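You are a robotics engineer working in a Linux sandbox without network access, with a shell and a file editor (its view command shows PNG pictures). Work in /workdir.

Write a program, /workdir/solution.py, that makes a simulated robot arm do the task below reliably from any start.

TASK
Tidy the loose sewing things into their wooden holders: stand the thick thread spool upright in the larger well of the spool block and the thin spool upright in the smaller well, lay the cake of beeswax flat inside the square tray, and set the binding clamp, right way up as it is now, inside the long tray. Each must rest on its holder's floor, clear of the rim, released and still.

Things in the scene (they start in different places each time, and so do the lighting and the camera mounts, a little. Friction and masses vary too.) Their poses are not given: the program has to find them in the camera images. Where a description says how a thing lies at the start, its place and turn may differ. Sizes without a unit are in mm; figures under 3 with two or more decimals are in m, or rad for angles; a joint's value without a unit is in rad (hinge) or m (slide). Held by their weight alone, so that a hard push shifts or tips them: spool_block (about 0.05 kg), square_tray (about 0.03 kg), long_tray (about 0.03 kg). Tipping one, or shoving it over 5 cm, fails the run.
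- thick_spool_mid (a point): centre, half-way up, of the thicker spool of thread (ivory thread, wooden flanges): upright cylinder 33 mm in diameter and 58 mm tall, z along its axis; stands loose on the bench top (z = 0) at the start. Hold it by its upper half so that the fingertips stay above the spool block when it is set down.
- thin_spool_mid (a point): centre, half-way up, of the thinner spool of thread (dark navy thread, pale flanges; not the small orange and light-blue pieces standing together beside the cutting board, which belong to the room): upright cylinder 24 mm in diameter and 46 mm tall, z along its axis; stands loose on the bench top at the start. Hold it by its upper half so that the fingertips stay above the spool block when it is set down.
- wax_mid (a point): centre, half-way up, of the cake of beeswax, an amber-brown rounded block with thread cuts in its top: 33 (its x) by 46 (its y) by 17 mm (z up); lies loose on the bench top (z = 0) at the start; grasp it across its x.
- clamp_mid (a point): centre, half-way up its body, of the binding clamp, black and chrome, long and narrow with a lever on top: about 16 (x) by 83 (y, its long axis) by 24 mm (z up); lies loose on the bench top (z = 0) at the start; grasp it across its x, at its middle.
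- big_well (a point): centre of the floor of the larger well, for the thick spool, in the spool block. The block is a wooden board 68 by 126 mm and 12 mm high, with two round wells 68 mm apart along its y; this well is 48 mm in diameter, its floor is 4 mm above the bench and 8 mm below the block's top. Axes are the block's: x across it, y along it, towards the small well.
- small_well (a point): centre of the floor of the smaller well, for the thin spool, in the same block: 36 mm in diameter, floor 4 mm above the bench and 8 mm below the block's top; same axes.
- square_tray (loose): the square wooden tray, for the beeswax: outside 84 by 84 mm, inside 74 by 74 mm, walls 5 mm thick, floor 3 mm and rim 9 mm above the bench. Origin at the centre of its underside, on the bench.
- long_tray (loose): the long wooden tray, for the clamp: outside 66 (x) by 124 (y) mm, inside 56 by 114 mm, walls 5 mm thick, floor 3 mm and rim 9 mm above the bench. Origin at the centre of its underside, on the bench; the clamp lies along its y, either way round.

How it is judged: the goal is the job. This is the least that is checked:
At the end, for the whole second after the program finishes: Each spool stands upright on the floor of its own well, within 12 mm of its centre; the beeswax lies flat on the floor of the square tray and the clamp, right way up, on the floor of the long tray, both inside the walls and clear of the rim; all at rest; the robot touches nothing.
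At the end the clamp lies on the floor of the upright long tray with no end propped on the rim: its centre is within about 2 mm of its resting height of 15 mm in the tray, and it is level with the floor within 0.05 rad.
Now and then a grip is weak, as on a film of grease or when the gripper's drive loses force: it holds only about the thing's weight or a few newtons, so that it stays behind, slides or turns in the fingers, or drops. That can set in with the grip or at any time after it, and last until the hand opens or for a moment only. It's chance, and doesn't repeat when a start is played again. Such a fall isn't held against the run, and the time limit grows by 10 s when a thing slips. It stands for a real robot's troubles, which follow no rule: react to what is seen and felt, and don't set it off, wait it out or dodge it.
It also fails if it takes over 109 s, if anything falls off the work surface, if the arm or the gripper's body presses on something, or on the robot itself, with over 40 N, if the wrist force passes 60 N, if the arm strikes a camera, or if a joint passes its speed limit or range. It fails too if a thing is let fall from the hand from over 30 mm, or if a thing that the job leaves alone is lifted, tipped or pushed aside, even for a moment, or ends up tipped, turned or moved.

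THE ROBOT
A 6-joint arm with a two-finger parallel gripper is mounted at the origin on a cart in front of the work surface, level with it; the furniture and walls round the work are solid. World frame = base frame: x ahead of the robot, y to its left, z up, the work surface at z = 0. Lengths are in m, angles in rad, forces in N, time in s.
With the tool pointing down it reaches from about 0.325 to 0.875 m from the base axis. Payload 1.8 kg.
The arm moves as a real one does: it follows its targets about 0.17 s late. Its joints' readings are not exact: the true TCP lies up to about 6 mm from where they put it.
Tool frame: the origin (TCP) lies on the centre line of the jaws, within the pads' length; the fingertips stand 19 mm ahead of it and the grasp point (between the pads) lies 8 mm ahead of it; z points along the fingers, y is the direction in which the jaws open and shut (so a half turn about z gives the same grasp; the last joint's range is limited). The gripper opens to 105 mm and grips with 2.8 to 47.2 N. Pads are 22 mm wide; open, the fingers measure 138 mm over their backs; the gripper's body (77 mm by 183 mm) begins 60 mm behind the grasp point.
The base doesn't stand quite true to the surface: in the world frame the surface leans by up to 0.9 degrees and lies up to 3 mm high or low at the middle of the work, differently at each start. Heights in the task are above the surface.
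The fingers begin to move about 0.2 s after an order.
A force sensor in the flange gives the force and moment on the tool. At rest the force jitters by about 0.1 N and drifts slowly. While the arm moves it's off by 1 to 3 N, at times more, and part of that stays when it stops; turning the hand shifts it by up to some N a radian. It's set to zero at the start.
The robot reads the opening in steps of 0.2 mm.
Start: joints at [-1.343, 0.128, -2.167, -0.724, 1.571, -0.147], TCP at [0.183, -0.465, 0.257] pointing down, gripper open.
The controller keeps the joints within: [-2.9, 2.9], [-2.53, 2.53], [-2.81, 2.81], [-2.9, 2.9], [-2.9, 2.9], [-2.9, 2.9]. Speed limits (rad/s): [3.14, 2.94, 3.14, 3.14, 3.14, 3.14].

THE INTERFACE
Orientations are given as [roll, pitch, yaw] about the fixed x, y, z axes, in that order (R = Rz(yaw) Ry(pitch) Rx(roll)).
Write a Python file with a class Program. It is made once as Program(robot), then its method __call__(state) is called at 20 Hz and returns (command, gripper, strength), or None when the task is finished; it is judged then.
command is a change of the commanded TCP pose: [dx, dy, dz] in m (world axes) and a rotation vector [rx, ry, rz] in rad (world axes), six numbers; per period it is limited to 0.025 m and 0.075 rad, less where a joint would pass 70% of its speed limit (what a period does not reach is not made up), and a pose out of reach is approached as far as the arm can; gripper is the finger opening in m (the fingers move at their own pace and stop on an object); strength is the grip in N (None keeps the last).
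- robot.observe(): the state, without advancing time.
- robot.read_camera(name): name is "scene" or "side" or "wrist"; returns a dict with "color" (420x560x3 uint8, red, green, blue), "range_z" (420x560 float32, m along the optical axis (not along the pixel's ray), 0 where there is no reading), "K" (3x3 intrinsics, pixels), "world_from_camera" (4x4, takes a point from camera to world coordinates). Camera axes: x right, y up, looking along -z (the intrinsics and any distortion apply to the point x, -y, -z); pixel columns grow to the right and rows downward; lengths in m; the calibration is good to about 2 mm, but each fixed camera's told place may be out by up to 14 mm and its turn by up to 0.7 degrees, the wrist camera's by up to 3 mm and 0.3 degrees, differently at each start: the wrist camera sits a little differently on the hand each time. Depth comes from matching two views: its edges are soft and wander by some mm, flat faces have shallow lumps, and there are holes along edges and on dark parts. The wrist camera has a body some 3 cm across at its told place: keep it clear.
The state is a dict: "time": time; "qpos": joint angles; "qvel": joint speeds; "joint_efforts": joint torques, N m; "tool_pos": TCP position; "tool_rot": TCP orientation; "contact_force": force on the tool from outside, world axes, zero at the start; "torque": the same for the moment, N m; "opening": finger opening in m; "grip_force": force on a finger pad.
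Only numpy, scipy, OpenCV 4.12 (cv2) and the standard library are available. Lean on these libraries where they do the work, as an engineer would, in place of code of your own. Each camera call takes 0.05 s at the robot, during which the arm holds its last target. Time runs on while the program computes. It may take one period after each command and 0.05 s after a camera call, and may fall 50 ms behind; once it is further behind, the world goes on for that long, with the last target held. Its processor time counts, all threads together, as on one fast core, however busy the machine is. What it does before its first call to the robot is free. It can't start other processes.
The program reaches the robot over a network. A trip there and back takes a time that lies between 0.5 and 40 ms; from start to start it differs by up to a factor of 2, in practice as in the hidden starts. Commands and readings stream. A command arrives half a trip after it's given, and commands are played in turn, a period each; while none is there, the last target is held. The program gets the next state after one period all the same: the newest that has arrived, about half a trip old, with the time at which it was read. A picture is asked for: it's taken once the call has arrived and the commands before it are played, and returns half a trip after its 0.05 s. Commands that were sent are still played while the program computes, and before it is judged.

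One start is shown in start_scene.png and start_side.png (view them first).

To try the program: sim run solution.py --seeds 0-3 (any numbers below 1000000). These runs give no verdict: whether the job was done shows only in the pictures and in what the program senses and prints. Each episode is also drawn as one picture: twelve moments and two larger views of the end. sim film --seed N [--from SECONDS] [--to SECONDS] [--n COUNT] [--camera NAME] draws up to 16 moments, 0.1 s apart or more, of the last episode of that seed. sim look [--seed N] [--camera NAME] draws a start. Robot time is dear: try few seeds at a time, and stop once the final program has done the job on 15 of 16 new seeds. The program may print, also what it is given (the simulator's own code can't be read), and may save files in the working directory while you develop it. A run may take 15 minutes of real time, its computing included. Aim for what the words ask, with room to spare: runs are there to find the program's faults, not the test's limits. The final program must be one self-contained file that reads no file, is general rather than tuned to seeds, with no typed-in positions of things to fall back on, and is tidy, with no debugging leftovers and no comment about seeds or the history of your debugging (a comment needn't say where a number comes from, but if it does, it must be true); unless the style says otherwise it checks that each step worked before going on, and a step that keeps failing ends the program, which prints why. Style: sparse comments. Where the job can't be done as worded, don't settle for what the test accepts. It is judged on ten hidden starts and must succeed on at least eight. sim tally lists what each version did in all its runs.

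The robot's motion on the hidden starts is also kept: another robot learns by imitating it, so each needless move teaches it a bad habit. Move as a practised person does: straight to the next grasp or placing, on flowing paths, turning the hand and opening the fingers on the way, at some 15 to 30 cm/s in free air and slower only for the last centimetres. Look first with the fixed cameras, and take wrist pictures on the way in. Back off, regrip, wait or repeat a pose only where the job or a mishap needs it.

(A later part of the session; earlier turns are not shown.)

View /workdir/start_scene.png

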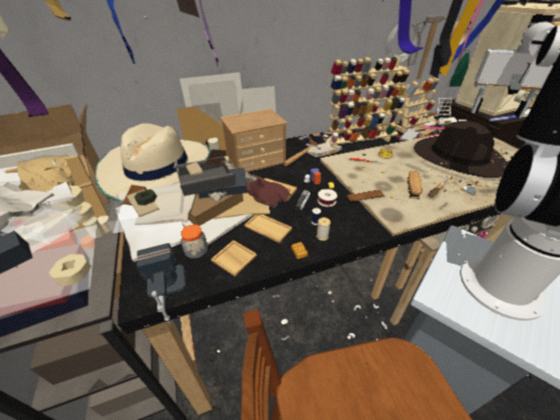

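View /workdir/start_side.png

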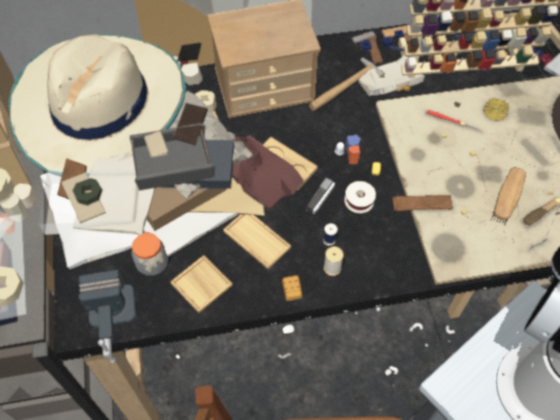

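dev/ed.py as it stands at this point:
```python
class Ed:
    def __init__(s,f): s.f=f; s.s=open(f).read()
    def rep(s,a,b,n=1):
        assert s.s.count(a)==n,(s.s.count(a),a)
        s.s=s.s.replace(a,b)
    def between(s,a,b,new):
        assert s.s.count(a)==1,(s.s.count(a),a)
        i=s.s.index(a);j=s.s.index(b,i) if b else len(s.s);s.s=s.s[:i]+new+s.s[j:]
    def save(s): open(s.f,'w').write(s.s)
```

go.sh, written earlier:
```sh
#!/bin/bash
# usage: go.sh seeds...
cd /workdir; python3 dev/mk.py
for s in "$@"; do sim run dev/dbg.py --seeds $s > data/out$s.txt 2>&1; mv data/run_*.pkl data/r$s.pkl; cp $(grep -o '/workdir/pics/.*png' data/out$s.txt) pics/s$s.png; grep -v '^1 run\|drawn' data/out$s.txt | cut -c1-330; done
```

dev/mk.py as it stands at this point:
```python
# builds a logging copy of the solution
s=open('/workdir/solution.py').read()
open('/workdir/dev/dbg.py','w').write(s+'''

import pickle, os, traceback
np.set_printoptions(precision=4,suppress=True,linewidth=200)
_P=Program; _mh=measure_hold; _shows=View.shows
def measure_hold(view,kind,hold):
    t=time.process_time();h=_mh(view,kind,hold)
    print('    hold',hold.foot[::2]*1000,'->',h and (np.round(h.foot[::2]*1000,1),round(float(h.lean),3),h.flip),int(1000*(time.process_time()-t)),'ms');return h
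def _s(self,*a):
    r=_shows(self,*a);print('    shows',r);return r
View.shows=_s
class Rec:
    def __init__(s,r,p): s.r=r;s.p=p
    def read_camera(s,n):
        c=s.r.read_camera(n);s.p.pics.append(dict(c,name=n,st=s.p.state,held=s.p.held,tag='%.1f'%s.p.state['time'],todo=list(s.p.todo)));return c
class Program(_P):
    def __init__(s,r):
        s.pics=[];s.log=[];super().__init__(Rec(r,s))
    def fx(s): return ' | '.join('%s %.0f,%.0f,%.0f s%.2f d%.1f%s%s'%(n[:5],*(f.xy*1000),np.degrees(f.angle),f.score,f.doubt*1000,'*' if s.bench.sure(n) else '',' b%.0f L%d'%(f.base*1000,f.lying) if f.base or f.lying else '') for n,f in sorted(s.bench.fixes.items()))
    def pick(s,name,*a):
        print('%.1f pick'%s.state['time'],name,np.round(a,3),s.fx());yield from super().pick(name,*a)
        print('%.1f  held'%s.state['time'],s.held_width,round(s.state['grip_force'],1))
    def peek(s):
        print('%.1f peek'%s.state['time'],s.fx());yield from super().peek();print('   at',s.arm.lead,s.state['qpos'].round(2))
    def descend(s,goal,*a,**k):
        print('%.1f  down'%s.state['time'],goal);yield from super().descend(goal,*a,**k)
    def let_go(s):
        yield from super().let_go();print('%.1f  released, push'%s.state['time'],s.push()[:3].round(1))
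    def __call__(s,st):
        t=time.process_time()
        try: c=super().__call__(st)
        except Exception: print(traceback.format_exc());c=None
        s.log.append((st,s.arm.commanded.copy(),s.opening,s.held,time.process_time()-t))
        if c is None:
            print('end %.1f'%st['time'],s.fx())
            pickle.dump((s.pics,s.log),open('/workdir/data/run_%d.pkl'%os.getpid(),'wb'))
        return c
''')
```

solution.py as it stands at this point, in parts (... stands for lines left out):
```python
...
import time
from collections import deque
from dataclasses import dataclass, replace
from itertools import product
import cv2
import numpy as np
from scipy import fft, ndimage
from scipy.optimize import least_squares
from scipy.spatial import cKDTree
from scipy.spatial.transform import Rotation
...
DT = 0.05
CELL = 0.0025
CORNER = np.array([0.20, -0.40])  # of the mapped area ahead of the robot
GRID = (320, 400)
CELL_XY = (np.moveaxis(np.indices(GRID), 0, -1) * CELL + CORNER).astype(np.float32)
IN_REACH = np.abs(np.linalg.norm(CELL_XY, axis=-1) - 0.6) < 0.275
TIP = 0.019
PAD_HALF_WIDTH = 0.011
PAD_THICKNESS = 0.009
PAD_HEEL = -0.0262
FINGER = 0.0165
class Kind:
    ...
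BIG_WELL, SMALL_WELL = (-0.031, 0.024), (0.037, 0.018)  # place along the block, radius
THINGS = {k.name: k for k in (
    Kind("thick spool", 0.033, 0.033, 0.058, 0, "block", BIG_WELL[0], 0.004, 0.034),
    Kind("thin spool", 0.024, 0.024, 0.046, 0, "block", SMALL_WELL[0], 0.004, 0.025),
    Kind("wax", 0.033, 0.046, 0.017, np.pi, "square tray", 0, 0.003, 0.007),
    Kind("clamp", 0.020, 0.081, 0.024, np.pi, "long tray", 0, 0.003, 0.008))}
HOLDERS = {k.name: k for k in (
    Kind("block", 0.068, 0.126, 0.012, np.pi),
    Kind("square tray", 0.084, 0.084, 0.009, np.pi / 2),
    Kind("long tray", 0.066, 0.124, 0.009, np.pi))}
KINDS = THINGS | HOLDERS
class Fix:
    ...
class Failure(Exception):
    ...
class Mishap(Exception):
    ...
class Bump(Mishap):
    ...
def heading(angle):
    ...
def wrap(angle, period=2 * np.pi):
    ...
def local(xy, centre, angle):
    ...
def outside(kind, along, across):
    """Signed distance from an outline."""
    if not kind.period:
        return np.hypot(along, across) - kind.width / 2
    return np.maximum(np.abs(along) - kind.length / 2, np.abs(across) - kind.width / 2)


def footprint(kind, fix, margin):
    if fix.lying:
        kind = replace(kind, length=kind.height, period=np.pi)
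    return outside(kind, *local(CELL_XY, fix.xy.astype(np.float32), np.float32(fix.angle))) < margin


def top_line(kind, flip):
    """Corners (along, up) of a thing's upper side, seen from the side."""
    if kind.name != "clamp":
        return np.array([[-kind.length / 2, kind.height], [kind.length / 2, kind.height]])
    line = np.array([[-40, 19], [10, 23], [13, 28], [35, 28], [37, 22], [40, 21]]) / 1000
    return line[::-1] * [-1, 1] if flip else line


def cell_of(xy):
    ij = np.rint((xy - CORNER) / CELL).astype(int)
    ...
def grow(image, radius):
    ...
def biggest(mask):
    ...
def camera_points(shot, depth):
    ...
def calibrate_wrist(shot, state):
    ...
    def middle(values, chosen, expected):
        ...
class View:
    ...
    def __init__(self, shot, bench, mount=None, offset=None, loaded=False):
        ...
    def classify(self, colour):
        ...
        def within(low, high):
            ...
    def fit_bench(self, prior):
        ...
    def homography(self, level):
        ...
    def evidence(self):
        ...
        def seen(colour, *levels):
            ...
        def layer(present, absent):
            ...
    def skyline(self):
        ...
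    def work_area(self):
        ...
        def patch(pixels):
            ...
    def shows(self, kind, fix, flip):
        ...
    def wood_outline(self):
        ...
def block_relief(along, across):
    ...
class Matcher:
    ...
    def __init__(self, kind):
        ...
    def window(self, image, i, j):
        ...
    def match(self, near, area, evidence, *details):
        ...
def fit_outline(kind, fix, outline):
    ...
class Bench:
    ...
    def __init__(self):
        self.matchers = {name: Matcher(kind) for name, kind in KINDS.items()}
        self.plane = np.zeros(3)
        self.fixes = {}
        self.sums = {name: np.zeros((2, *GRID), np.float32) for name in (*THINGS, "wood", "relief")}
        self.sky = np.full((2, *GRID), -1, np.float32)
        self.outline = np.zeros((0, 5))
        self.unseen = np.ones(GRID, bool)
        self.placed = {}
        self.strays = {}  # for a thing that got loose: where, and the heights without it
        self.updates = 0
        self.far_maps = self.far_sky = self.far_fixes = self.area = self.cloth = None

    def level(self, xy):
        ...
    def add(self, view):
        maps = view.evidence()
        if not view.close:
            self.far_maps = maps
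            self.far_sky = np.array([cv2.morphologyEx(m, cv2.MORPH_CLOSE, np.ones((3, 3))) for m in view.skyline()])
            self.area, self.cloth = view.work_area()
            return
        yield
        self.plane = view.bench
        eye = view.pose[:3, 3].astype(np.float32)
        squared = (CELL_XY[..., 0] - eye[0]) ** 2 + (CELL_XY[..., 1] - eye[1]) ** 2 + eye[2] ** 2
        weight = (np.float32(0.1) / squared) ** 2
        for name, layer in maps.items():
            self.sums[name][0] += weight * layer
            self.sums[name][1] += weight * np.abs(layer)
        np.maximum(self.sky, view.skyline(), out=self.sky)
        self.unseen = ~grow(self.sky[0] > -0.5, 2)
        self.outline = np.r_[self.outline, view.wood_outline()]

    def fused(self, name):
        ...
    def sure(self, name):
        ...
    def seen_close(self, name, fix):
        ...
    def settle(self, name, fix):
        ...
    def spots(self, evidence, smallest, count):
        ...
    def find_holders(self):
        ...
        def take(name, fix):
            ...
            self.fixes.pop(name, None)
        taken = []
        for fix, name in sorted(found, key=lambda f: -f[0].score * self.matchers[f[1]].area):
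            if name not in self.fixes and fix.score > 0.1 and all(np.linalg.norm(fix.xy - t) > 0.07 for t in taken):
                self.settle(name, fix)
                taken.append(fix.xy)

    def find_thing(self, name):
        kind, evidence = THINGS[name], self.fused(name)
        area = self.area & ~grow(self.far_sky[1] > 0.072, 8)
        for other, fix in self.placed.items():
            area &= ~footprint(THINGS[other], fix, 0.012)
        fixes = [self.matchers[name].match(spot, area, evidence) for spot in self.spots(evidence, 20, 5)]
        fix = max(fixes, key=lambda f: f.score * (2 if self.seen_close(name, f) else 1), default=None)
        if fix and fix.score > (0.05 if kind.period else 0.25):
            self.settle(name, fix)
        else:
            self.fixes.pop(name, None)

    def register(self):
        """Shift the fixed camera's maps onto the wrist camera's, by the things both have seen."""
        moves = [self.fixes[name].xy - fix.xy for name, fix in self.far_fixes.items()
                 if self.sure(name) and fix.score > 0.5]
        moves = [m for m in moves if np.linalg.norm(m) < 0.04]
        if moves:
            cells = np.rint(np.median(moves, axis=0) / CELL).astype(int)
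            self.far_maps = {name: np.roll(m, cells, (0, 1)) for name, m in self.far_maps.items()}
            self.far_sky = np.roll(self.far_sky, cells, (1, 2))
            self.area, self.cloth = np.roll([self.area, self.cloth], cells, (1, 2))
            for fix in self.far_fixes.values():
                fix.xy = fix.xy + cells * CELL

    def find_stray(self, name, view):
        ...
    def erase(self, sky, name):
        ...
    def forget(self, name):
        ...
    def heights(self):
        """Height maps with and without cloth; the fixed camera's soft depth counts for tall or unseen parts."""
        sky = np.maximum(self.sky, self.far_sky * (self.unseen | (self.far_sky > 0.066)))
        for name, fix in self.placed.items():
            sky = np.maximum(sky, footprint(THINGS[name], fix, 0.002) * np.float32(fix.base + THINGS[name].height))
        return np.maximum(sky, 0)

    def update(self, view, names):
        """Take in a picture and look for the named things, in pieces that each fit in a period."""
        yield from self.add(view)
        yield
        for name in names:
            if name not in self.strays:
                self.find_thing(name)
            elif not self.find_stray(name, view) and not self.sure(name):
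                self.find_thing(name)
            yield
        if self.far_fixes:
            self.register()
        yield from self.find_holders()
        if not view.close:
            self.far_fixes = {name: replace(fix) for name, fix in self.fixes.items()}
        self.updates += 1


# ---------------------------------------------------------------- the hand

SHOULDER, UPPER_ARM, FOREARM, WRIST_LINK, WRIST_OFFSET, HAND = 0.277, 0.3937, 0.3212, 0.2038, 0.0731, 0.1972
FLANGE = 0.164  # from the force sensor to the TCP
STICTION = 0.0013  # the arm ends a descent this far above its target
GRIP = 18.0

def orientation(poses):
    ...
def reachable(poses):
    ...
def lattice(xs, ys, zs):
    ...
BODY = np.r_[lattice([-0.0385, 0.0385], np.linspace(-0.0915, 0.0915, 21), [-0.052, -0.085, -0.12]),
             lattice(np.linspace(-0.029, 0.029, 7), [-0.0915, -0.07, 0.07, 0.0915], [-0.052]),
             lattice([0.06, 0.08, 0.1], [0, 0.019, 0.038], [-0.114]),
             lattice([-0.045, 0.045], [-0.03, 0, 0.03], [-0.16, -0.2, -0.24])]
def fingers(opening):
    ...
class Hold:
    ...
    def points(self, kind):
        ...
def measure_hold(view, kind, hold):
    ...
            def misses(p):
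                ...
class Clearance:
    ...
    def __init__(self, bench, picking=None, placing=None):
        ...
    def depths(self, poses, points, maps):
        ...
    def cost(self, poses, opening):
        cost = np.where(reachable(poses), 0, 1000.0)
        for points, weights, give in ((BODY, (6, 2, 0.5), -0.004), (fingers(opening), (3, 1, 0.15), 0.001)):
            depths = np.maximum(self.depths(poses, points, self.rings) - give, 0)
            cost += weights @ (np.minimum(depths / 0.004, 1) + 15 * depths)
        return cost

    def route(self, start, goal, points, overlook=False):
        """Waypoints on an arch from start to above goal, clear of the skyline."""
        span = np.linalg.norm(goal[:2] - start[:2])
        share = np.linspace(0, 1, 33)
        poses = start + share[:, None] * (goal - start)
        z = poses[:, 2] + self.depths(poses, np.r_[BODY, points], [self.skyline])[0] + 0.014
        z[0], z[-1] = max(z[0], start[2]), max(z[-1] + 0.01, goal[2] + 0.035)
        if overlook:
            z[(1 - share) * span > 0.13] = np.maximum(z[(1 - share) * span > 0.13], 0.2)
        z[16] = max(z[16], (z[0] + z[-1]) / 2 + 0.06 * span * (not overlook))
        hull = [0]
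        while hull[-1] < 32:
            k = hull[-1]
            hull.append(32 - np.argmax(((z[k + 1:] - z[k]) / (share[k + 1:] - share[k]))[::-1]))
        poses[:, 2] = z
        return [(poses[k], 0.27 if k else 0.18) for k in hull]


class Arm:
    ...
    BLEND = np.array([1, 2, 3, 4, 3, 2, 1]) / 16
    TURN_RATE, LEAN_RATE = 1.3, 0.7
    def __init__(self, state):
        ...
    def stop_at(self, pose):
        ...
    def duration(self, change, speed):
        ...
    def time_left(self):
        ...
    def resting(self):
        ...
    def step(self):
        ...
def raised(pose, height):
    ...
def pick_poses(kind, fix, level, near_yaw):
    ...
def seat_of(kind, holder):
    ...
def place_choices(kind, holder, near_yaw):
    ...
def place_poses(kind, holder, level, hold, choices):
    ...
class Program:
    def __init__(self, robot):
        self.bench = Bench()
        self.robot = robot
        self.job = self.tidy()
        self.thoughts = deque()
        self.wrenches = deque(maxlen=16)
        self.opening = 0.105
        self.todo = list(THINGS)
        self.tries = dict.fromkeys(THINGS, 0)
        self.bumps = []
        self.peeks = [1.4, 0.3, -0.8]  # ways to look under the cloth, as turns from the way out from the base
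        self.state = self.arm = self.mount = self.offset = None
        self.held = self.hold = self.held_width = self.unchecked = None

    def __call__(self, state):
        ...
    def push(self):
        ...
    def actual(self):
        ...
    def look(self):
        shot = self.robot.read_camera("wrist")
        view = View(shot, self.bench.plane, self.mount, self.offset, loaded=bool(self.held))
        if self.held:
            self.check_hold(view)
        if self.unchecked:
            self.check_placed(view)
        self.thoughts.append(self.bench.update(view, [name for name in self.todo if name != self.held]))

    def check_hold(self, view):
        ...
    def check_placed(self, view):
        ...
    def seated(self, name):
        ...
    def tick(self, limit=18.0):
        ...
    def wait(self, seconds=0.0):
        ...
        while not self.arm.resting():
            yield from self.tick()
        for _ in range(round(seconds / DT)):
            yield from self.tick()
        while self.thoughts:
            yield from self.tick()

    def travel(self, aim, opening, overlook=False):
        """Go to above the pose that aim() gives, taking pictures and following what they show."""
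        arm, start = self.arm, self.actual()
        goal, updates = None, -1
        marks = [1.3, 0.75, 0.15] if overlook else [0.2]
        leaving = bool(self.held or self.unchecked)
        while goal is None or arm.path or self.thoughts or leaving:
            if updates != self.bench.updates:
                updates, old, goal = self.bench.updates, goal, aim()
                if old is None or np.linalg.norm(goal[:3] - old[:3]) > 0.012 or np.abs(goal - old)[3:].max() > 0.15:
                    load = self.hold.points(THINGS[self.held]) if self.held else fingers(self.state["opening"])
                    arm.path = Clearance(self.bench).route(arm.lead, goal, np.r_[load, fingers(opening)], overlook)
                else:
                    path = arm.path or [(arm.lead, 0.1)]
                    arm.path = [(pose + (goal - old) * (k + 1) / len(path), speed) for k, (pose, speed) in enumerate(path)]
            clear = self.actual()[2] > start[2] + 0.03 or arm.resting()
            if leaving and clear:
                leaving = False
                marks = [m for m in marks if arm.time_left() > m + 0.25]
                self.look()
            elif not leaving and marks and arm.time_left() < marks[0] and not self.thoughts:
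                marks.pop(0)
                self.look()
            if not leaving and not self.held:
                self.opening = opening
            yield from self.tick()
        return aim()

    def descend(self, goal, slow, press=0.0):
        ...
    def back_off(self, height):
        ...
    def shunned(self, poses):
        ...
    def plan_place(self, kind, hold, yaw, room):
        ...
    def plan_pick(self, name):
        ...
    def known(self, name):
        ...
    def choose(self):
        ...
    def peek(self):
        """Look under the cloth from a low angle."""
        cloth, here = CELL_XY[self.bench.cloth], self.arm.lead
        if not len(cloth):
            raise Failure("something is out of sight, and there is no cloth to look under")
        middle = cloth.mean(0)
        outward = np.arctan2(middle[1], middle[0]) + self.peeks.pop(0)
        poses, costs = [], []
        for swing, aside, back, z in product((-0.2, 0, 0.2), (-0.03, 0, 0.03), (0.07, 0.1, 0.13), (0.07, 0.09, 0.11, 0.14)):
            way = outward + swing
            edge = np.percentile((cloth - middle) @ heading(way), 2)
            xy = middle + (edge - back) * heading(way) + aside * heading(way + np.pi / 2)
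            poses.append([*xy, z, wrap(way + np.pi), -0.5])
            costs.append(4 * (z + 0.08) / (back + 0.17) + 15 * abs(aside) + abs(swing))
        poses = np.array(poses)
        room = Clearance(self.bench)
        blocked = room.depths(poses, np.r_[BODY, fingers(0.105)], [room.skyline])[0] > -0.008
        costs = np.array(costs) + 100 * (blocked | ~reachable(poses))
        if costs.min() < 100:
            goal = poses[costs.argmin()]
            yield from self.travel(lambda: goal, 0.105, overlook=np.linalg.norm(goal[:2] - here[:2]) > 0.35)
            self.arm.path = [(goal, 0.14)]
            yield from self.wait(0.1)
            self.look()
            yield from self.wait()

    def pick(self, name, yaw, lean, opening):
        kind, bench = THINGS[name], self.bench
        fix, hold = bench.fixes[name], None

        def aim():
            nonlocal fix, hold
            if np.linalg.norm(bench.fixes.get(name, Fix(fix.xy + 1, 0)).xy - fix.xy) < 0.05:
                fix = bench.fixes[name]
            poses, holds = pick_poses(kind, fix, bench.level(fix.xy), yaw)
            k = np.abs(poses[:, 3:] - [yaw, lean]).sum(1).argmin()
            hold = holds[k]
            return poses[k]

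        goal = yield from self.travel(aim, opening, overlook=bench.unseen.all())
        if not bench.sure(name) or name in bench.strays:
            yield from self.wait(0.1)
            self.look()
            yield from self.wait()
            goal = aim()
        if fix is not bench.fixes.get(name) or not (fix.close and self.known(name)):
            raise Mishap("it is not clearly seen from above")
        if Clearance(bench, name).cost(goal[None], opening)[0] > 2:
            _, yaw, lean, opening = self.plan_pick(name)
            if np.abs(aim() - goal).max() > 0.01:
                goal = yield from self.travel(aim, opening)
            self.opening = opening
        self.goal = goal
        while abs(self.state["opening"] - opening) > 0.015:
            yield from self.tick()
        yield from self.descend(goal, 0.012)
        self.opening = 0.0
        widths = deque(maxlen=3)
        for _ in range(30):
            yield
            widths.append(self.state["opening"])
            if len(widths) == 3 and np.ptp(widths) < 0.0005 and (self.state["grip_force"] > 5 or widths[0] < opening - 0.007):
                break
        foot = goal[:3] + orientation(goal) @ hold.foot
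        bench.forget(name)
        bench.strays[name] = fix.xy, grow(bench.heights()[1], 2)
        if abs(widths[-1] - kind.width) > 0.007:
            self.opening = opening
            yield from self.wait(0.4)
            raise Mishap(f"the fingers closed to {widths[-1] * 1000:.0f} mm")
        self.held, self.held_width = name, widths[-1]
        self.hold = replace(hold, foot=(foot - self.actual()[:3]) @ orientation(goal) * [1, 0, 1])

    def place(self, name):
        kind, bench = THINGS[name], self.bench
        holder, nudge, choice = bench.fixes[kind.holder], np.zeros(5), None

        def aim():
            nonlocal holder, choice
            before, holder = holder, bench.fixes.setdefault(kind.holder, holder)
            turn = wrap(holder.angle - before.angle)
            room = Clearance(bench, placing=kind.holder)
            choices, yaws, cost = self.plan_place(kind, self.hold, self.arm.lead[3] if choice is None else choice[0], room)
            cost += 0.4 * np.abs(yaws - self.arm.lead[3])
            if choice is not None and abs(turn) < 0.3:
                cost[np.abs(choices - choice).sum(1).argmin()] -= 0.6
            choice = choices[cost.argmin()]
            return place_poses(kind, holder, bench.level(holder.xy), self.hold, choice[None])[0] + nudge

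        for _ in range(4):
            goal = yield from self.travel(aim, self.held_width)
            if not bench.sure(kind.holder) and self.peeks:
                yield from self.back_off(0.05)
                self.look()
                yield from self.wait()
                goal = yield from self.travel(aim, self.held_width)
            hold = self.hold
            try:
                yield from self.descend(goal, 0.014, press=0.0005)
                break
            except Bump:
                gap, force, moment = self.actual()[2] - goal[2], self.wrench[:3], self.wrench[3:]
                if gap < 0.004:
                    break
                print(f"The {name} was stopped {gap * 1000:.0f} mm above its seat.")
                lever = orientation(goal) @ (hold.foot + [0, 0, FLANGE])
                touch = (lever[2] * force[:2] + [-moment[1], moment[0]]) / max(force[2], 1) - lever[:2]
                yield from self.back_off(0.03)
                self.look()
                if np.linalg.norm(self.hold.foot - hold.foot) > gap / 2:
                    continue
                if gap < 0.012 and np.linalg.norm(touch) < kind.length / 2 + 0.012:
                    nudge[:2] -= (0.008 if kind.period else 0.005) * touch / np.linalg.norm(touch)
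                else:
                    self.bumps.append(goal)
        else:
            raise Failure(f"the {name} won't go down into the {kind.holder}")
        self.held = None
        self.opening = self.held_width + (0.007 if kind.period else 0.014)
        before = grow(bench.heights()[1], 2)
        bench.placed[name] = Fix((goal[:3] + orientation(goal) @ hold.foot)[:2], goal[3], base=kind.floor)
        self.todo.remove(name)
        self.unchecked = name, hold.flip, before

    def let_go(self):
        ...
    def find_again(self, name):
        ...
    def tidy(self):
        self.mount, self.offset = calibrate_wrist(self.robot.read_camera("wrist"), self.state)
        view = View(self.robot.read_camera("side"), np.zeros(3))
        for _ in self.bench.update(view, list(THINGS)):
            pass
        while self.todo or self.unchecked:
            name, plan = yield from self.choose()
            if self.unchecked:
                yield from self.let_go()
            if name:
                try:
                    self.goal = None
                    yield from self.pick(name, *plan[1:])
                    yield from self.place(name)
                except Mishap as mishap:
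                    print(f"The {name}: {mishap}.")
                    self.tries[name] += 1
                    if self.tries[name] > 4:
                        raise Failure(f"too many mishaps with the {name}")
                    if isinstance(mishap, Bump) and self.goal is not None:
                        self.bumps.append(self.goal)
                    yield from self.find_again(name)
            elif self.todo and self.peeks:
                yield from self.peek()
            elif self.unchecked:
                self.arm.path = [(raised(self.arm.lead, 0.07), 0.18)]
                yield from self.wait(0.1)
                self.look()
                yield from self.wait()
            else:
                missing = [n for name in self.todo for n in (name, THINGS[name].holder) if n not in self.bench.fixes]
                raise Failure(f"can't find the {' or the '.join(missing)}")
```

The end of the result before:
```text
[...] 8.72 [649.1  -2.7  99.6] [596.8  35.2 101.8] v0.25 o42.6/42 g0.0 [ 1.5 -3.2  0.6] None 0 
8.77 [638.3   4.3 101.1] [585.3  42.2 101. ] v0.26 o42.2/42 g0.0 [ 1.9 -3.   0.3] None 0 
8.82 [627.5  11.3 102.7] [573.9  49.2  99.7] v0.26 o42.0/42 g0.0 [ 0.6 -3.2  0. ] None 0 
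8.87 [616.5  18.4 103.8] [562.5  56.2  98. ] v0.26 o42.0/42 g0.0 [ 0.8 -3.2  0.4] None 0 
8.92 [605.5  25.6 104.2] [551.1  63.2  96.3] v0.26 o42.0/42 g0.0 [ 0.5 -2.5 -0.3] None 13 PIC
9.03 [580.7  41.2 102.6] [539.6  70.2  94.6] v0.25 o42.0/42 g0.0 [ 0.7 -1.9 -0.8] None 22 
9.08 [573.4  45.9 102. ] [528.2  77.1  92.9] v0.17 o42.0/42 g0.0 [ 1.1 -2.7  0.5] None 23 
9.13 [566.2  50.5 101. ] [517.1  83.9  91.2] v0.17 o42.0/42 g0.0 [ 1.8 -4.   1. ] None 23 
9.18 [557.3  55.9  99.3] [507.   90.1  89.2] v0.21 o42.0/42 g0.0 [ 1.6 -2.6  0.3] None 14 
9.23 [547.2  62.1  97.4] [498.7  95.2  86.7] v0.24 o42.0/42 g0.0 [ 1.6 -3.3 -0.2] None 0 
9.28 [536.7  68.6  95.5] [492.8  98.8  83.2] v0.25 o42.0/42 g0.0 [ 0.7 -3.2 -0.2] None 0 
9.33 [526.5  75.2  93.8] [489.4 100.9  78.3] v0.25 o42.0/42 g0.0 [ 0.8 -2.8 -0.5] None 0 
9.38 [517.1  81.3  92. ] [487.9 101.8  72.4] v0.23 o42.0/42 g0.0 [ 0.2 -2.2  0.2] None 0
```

```bash
cd /workdir/dev; python3 - <<'E'
from ed import Ed
e=Ed('../solution.py')
e.between("def footprint(","def top_line",'''def footprint(kind, fix, margin):
    """The map's cells within a margin of an outline."""
    if fix.lying:
        kind = replace(kind, length=kind.height, period=np.pi)
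    mask = np.zeros(GRID, bool)
    box = tuple(slice(max(k - 36, 0), k + 36) for k in cell_of(fix.xy))
    mask[box] = outside(kind, *local(CELL_XY[box], fix.xy, fix.angle)) < margin
    return mask


''')
e.between("    def find_thing(self","    def register",'''    def find_thing(self, name):
        kind, evidence, area = THINGS[name], self.fused(name), self.area & ~self.tall
        for other, fix in self.placed.items():
            area &= ~footprint(THINGS[other], fix, 0.012)
        known = self.fixes.get(name) if self.sure(name) else None
        spots = [known.xy] if known and known.score > 0.45 else self.spots(evidence, 20, 5)
        fixes = [self.matchers[name].match(spot, area, evidence) for spot in spots]
        fix = max(fixes, key=lambda f: f.score * (2 if self.seen_close(name, f) else 1), default=None)
        if fix and fix.score > (0.05 if kind.period else 0.25):
            self.settle(name, fix)
        else:
            self.fixes.pop(name, None)
        far = self.far_fixes.get(name)
        if far and far.score > 0.45 and not self.sure(name) and evidence[footprint(kind, far, 0)].mean() > -0.5:
            self.fixes[name] = far

''')
e.rep("self.far_maps = self.far_sky = self.far_fixes = self.area = self.cloth = None","self.far_fixes = {}\n        self.far_maps = self.far_sky = self.area = self.cloth = self.tall = None")
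e.rep("            self.area, self.cloth = view.work_area()\n","            self.area, self.cloth = view.work_area()\n            self.tall = grow(self.far_sky[1] > 0.072, 8)\n")
e.rep("self.area, self.cloth = np.roll([self.area, self.cloth], cells","self.area, self.cloth, self.tall = np.roll([self.area, self.cloth, self.tall], cells")
e.rep('''        if moves:
            cells = np.rint(np.median(moves, axis=0) / CELL).astype(int)
''','''        cells = np.rint(np.median(moves or [[0, 0]], axis=0) / CELL).astype(int)
        if cells.any():
''')
e.between("    def update(self","# ---------------------------------------------------------------- the hand",'''    def update(self, view, names):
        """Take in a picture and look for the named things in turn, in pieces that each fit in a period."""
        yield from self.add(view)
        for name in names:
            yield
            if name == "holders":
                self.register()
                yield from self.find_holders()
            elif name not in self.strays or not (self.find_stray(name, view) or self.sure(name)):
                self.find_thing(name)
            self.updates += name == names[0]
        if not view.close:
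            self.far_fixes = {name: replace(fix) for name, fix in self.fixes.items()}


''')
e.rep("self.bench.update(view, list(THINGS))","self.bench.update(view, [*THINGS, \"holders\"])")
e.rep("        self.thoughts.append(self.bench.update(view, [name for name in self.todo if name != self.held]))",
'''        names = ["holders"] + [name for name in self.todo if name != self.held]
        self.thoughts.append(self.bench.update(view, sorted(names, key=lambda name: name != self.wanted)))
        self.pictures += 1''')
e.rep("self.held = self.hold = self.held_width = self.unchecked = None","self.wanted = self.held = self.hold = self.held_width = self.unchecked = self.goal = self.wrench = None\n        self.pictures = 0")
e.rep("            self.updates += name == names[0]","            self.updates += view.close and name == names[0]")
e.rep("        fix, hold = bench.fixes[name], None\n","        fix, hold, self.wanted = bench.fixes[name], None, name\n")
e.rep("def route(self, start, goal, points, overlook=False):","def route(self, start, goal, points, overlook, steep):")
e.rep('''"""Waypoints on an arch from start to above goal, clear of the skyline."""''','''"""Waypoints on an arch from start to above goal, clear of the skyline; a steep end gives a view of the goal."""''')
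e.rep('''        if overlook:
            z[(1''','''        hover = raised(goal, z[-1] - goal[2])
        if steep:
            z[-1] = max(z[-1], min(z[-1] + 0.06, goal[2] + 0.11))
        if overlook:
            z[(1''')
e.rep("for k in hull]\n","for k in hull] + [(hover, 0.13)]\n")
e.rep("def travel(self, aim, opening, overlook=False):","def travel(self, aim, opening, overlook=False, steep=False):")
e.rep("marks = [1.3, 0.75, 0.15] if overlook else [0.2]","marks = [1.6, 1.0, 0.25] if overlook else [0.25]")
e.rep("while goal is None or arm.path or self.thoughts or leaving:","while goal is None or arm.path or self.bench.updates < self.pictures or leaving or marks:")
e.rep('''                    arm.path = Clearance(self.bench).route(arm.lead, goal, np.r_[load, fingers(opening)], overlook)
''','''                    points = np.r_[load, fingers(opening)]
                    arm.path = Clearance(self.bench).route(arm.lead, goal, points, overlook, steep and bool(marks))
''')
e.rep("marks = [m for m in marks if arm.time_left() > m + 0.25]","marks = [m for m in marks if arm.time_left() > m + 0.2 or steep]")
e.rep("arm.time_left() < marks[0] and not self.thoughts:","arm.time_left() < marks[0] and self.bench.updates == self.pictures:")
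e.rep("if not leaving and not self.held:","if not leaving and not self.held and len(marks) < 2:")
e.rep("overlook=bench.unseen.all())","overlook=not self.pictures, steep=not bench.sure(name))")
e.rep('''            goal = yield from self.travel(aim, self.held_width)
            if not''','''            goal = yield from self.travel(aim, self.held_width, steep=not bench.sure(kind.holder))
            if not''')
e.rep("overlook=np.linalg.norm(goal[:2] - here[:2]) > 0.35)","overlook=not self.pictures)")
e.rep("cloth, here = CELL_XY[self.bench.cloth], self.arm.lead","cloth = CELL_XY[self.bench.cloth]")
e.save()
e=Ed('mk.py')
e.rep("    def let_go(s):",'''    def check_placed(s,view):
        name,flip,before=s.unchecked;b=s.bench;old=b.strays.get(name);b.strays[name]=(b.placed[name].xy,before);k=THINGS[name]
        if b.find_stray(name,view):
            f=b.fixes.pop(name);h=b.fixes[k.holder];print('    sits',np.round(np.array(local(f.xy,seat_of(k,h),h.angle))*1000,1),'base',round(f.base*1000,1),f.lying)
        super().check_placed(view)
    def let_go(s):''')
e.rep("print('%.1f pick'%s.state['time'],name,np.round(a,3),s.fx())","print('%.1f pick'%s.state['time'],name,np.round(a,3),s.fx() if not s.pictures else '')")
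e.save()
E
./go.sh 3 33 34 8
```

```text
seed 3: ran (30.3 s, 0.13 s of it while the program computed)
  peaks (forces smoothed over 0.04 s; joint_speed as a share of its limit): {'wrist_N': 7.12, 'joint_speed': 0.39}
  printed:
    0.4 pick thin spool [-1.196  0.     0.042] block 574,289,180 s0.99 d1.8 | clamp 500,180,15 s0.81 d0.5 | long  630,106,159 s0.17 d4.1 | squar 617,-59,85 s0.84 d1.8 | thick 420,213,0 s0.81 d1.1 | thin  487,88,0 s0.76 d0.9 | wax 415,100,115 s0.87 d1.2
    3.5  down [ 0.4858  0.0882  0.0379 -1.196   0.    ]
    4.7  held 0.022914 18.0
        hold [-0.6061 44.2779] -> (array([-1.6, 44.6]), 0.0, False) 9 ms
        hold [-1.6099 44.625 ] -> (array([-1.9, 44.7]), 0.0, False) 7 ms
        hold [-1.8709 44.6857] -> (array([-1.5, 44.7]), 0.0, False) 8 ms
        hold [-1.5034 44.6822] -> (array([-1.7, 44.7]), 0.0, False) 7 ms
    8.7  down [ 0.5999  0.1202  0.0438 -2.2432  0.    ]
    9.9  released, push [-0.5 -0.4 -0.4]
    9.9 pick clamp [0.262 0.    0.038] 
        shows True
    12.2  down [0.4976 0.18   0.0212 0.2618 0.    ]
    13.5  held 0.015879 18.0
        hold [ 0.6829 26.7768] -> (array([ 1.9, 27.7]), 0.0, True) 19 ms
    14.3  down [0.5691 0.2932 0.0258 0.0123 0.    ]
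    15.3  released, push [ 0.3 -0.2  1.3]
    15.3 pick wax [-1.114  0.     0.051] 
        sits [ 1.7 -0.2] base 0.6 False
        shows True
    16.6  down [ 0.4151  0.1     0.0183 -1.1106  0.    ]
    17.9  held 0.030753000000000003 18.0
        hold [-0.6676 26.2191] -> (array([-2.1, 26.4]), 0.0, False) 7 ms
    19.1  down [ 0.6246 -0.0519  0.0235 -1.6724  0.    ]
    20.3  released, push [-0.9 -0.3  0.2]
    20.3 peek block 635,108,158 s0.36 d0.4 | long  571,293,1 s1.40 d0.2* | squar 617,-60,84 s0.90 d0.3* | thick 420,215,0 s0.69 d0.5*
        sits [ 9.6 -7.3] base 2.0 False
        shows True
       at [ 0.6475 -0.0853  0.09   -1.6025 -0.5   ] [-0.38  0.77 -1.74 -0.75  2.04  1.18]
    22.3 pick thick spool [-2.126  0.     0.051] 
    23.9  down [ 0.42    0.2143  0.0466 -2.1261  0.    ]
    25.2  held 0.031959 18.0
        hold [ 0.473  53.5341] -> (array([-0.2, 53.8]), 0.0, False) 8 ms
        hold [-0.1638 53.8237] -> (array([ 0.4, 53.9]), 0.0, False) 11 ms
    26.5  down [ 0.6641  0.097   0.0533 -2.1261  0.    ]
    28.0  released, push [-0.6 -0.7  0.3]
        sits [-1.4  1. ] base 3.8 False
        shows True
    end 29.0 block 635,108,158 s0.61 d0.2* | long  571,293,1 s1.40 d0.1* | squar 617,-59,84 s0.90 d0.2*
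seed 33: ran (24.08 s, 0.13 s of it while the program computed)
  peaks (forces smoothed over 0.04 s; joint_speed as a share of its limit): {'wrist_N': 33.99, 'joint_speed': 0.32}
  printed:
    0.4 pick thin spool [-1.196  0.     0.042] block 533,314,171 s0.98 d2.2 | clamp 462,50,10 s0.69 d1.2 | squar 530,152,0 s0.96 d1.0 | thick 435,170,0 s0.94 d0.2 | thin  410,112,0 s0.73 d0.6 | wax 580,-55,36 s0.55 d0.9
    3.4  down [ 0.4203  0.1094  0.0417 -1.196   0.    ]
    4.7  held 0.022914 18.0
        hold [-0.4614 44.2865] -> (array([-0.1, 44. ]), 0.0, False) 10 ms
        hold [-0.0958 43.9756] -> (array([ 0.3, 44.1]), 0.0, False) 11 ms
        hold [ 0.3449 44.0655] -> (array([ 0., 44.]), 0.0, False) 13 ms
        hold [ 0.001  43.9632] -> (array([-0.4, 44. ]), 0.0, False) 7 ms
    9.8  down [ 0.4748 -0.1522  0.0462 -1.196   0.    ]
    The thin spool was stopped 7 mm above its seat.
        hold [-0.445  44.0418] -> (array([-0.5, 42.8]), 0.0, False) 8 ms
        hold [-0.4967 42.7932] -> (array([-0.9, 42.8]), 0.0, False) 8 ms
        hold [-0.9412 42.7574] -> (array([-0.4, 42.8]), 0.0, False) 11 ms
        hold [-0.4213 42.7919] -> (array([-0.8, 42.8]), 0.0, False) 7 ms
        hold [-0.8036 42.7826] -> (array([-0.3, 42.9]), 0.0, False) 7 ms
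    13.7  down [ 0.4798 -0.1499  0.0451 -1.196   0.    ]
    The thin spool was stopped 7 mm above its seat.
        hold [-0.2852 42.9195] -> (array([-1. , 42.2]), 0.0, False) 7 ms
        hold [-0.9569 42.232 ] -> (array([-0.8, 42.2]), 0.0, False) 8 ms
        hold [-0.7668 42.2258] -> (array([-0.8, 42.2]), 0.0, False) 13 ms
        hold [-0.7703 42.1928] -> (array([-0.4, 42.2]), 0.0, False) 12 ms
        hold [-0.4158 42.215 ] -> (array([-0.6, 42.1]), 0.0, False) 11 ms
    17.5  down [ 0.4752 -0.1488  0.0443 -1.196   0.    ]
    The thin spool was stopped 7 mm above its seat.
        hold [-0.5605 42.1481] -> (array([-1. , 41.3]), 0.0, False) 8 ms
        hold [-1.0112 41.3365] -> (array([-0.9, 41.3]), 0.0, False) 12 ms
        hold [-0.8571 41.2983] -> (array([-1.2, 41.3]), 0.0, False) 7 ms
        hold [-1.2321 41.2975] -> (array([-0.6, 41.4]), 0.0, False) 7 ms
        hold [-0.6426 41.3513] -> (array([-1.1, 41.5]), 0.0, False) 7 ms
    21.4  down [ 0.4756 -0.1456  0.0435 -1.196   0.    ]
    The thin spool was stopped 7 mm above its seat.
        hold [-1.086  41.4556] -> (array([-1.1, 40.4]), 0.0, False) 8 ms
    Stopped: the thin spool won't go down into the block
    end 22.7 block 452,-125,311 s0.21 d2.3 | clamp 471,44,5 s0.44 d1.6* | long  543,314,173 s1.35 d0.5* | squar 541,151,1 s1.48 d0.3* | thick 445,165,0 s0.69 d0.2* | wax 590,-60,36 s0.55 d0.9
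seed 34: ran (30.85 s, 0.09 s of it while the program computed)
  peaks (forces smoothed over 0.04 s; joint_speed as a share of its limit): {'wrist_N': 6.12, 'joint_speed': 0.6}
  printed:
    0.4 pick thick spool [-1.196  0.     0.051] block 525,310,200 s0.94 d0.8 | clamp 525,105,45 s0.82 d0.7 | long  573,209,2 s0.87 d2.5 | thick 442,77,0 s0.64 d0.3 | thin  478,154,0 s0.73 d1.6 | wax 452,203,31 s0.89 d0.9
    3.4  down [ 0.4522  0.076   0.0478 -1.196   0.    ]
    4.7  held 0.031959 18.0
        hold [-0.5842 53.2248] -> (array([-1.5, 53.1]), 0.0, False) 11 ms
        hold [-1.5034 53.0989] -> (array([-1.5, 53.2]), 0.0, False) 7 ms
    6.5  down [ 0.5562  0.3214  0.0514 -1.196   0.    ]
    7.5  released, push [-0.  -0.3  0.5]
    7.5 pick thin spool [-1.196  0.     0.042] 
        sits [0.1 1.5] base 4.0 False
        shows True
    8.5  down [ 0.485   0.1525  0.0384 -1.196   0.    ]
    9.8  held 0.022914 18.0
        hold [-0.2367 43.5147] -> (array([-1.3, 43.3]), 0.0, False) 7 ms
    10.6  down [ 0.4925  0.2984  0.0419 -1.196   0.    ]
    11.6  released, push [-0.6 -0.6 -0.6]
    11.6 pick clamp [0.873 0.25  0.038] 
        sits [-0.2  1.8] base 3.9 False
        shows True
    13.6  down [0.5255 0.1001 0.0219 0.8727 0.25  ]
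    14.9  held 0.015879 18.0
        hold [-3.717  27.8426] -> (array([-2.8, 28.6]), 0.25, False) 15 ms
    15.8  down [0.5774 0.2098 0.0257 0.0587 0.25  ]
    16.9  released, push [-0.   0.2  1.2]
    16.9 peek block 527,312,200 s1.23 d0.2* | long  582,210,3 s1.08 d0.2* | wax 459,203,31 s0.65 d1.4*
        sits [-1.  -2.3] base 2.4 False
        shows True
       at [ 0.6491 -0.0857  0.07   -1.5998 -0.5   ] [-0.38  0.81 -1.73 -0.79  2.04  1.17]
    19.4 peek block 527,312,200 s1.23 d0.2* | long  582,210,3 s1.08 d0.2* | squar 708,111,7 s0.22 d0.8 | wax 459,202,31 s0.66 d1.4*
       at [ 0.4873  0.0134  0.07   -2.7003 -0.5   ] [-0.26  1.11 -2.5  -2.43  1.88  2.51]
    21.3 pick wax [ 0.536 -0.45   0.051] 
    23.8  down [ 0.4647  0.2054  0.0209  0.5361 -0.45  ]
    25.1  held 0.029949 18.1
        hold [ 5.2136 27.5292] -> (array([ 2.7, 30.1]), -0.45, False) 8 ms
        hold [ 2.6643 30.1001] -> (array([ 2.6, 30. ]), -0.45, False) 8 ms
    26.9  down [ 0.7172  0.09    0.0231 -1.4484 -0.45  ]
    28.6  released, push [-0.6 -0.2  0.8]
        shows None
    end 29.5 block 527,313,200 s1.23 d0.2* | long  582,210,3 s1.08 d0.1* | squar 709,110,8 s0.27 d0.6*
seed 8: ran (24.45 s, 0.08 s of it while the program computed)
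  peaks (forces smoothed over 0.04 s; joint_speed as a share of its limit): {'wrist_N': 4.26, 'joint_speed': 0.48}
  printed:
    0.3 pick thin spool [-1.196  0.     0.042] block 573,159,175 s0.83 d1.5 | clamp 530,48,90 s0.69 d1.0 | thick 425,35,0 s0.83 d0.3 | thin  480,83,0 s0.76 d0.4 | wax 422,108,65 s0.95 d1.0
    3.2  down [ 0.4848  0.1025  0.0414 -1.196   0.    ]
    4.5  held 0.022914 18.0
        hold [-0.6647 44.3266] -> (array([-0.5, 44.9]), 0.0, False) 8 ms
        hold [-0.546  44.9316] -> (array([-0.2, 44.9]), 0.0, False) 11 ms
    6.1  down [ 0.5633  0.3042  0.0441 -1.196   0.    ]
    7.2  released, push [-0.2  0.1  0.3]
    7.2 pick wax [-2.001 -0.25   0.051] 
        sits [0.9 0.8] base 3.7 False
        shows True
    8.4  down [ 0.4262  0.1228  0.024  -1.9867 -0.25  ]
    9.7  held 0.030552000000000003 17.8
        hold [ 3.2547 26.8651] -> (array([ 2.3, 27.6]), -0.25, False) 12 ms
    10.9  down [ 0.6589  0.0576  0.0254 -1.6102 -0.25  ]
    12.3  released, push [-0.4 -0.5  0.4]
    12.3 pick clamp [-1.734  0.     0.038] 
        shows None
    13.2  down [ 0.535   0.0675  0.0237 -1.7415  0.    ]
    14.5  held 0.015879 17.9
        hold [-0.463  27.1222] -> (array([-1.7, 27.8]), 0.0, False) 19 ms
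        hold [-1.6709 27.836 ] -> (array([-1.5, 27.9]), 0.0, False) 15 ms
    16.0  down [ 0.5717  0.1775  0.0268 -0.0646  0.    ]
    17.3  released, push [ 0.4 -0.3  1.3]
    17.3 pick thick spool [-0.326  0.25   0.051] 
        sits [9.6 3. ] base 2.3 False
        shows True
    18.4  down [ 0.4305  0.0528  0.0501 -0.3264  0.25  ]
    19.8  held 0.031959 18.0
        hold [-11.6681  51.1727] -> (array([-13.6,  50.6]), 0.25, False) 7 ms
        hold [-13.5672  50.6003] -> (array([-14. ,  50.5]), 0.25, False) 10 ms
    21.2  down [ 0.6305  0.2892  0.052  -0.3264  0.25  ]
    22.2  released, push [-0.5 -0.5  0.4]
        sits [-0.2  1.8] base 3.7 False
        shows True
    end 23.1 block 599,296,168 s1.08 d0.2* | long  579,178,176 s1.21 d0.2* | squar 658,62,88 s0.78 d0.3*
```

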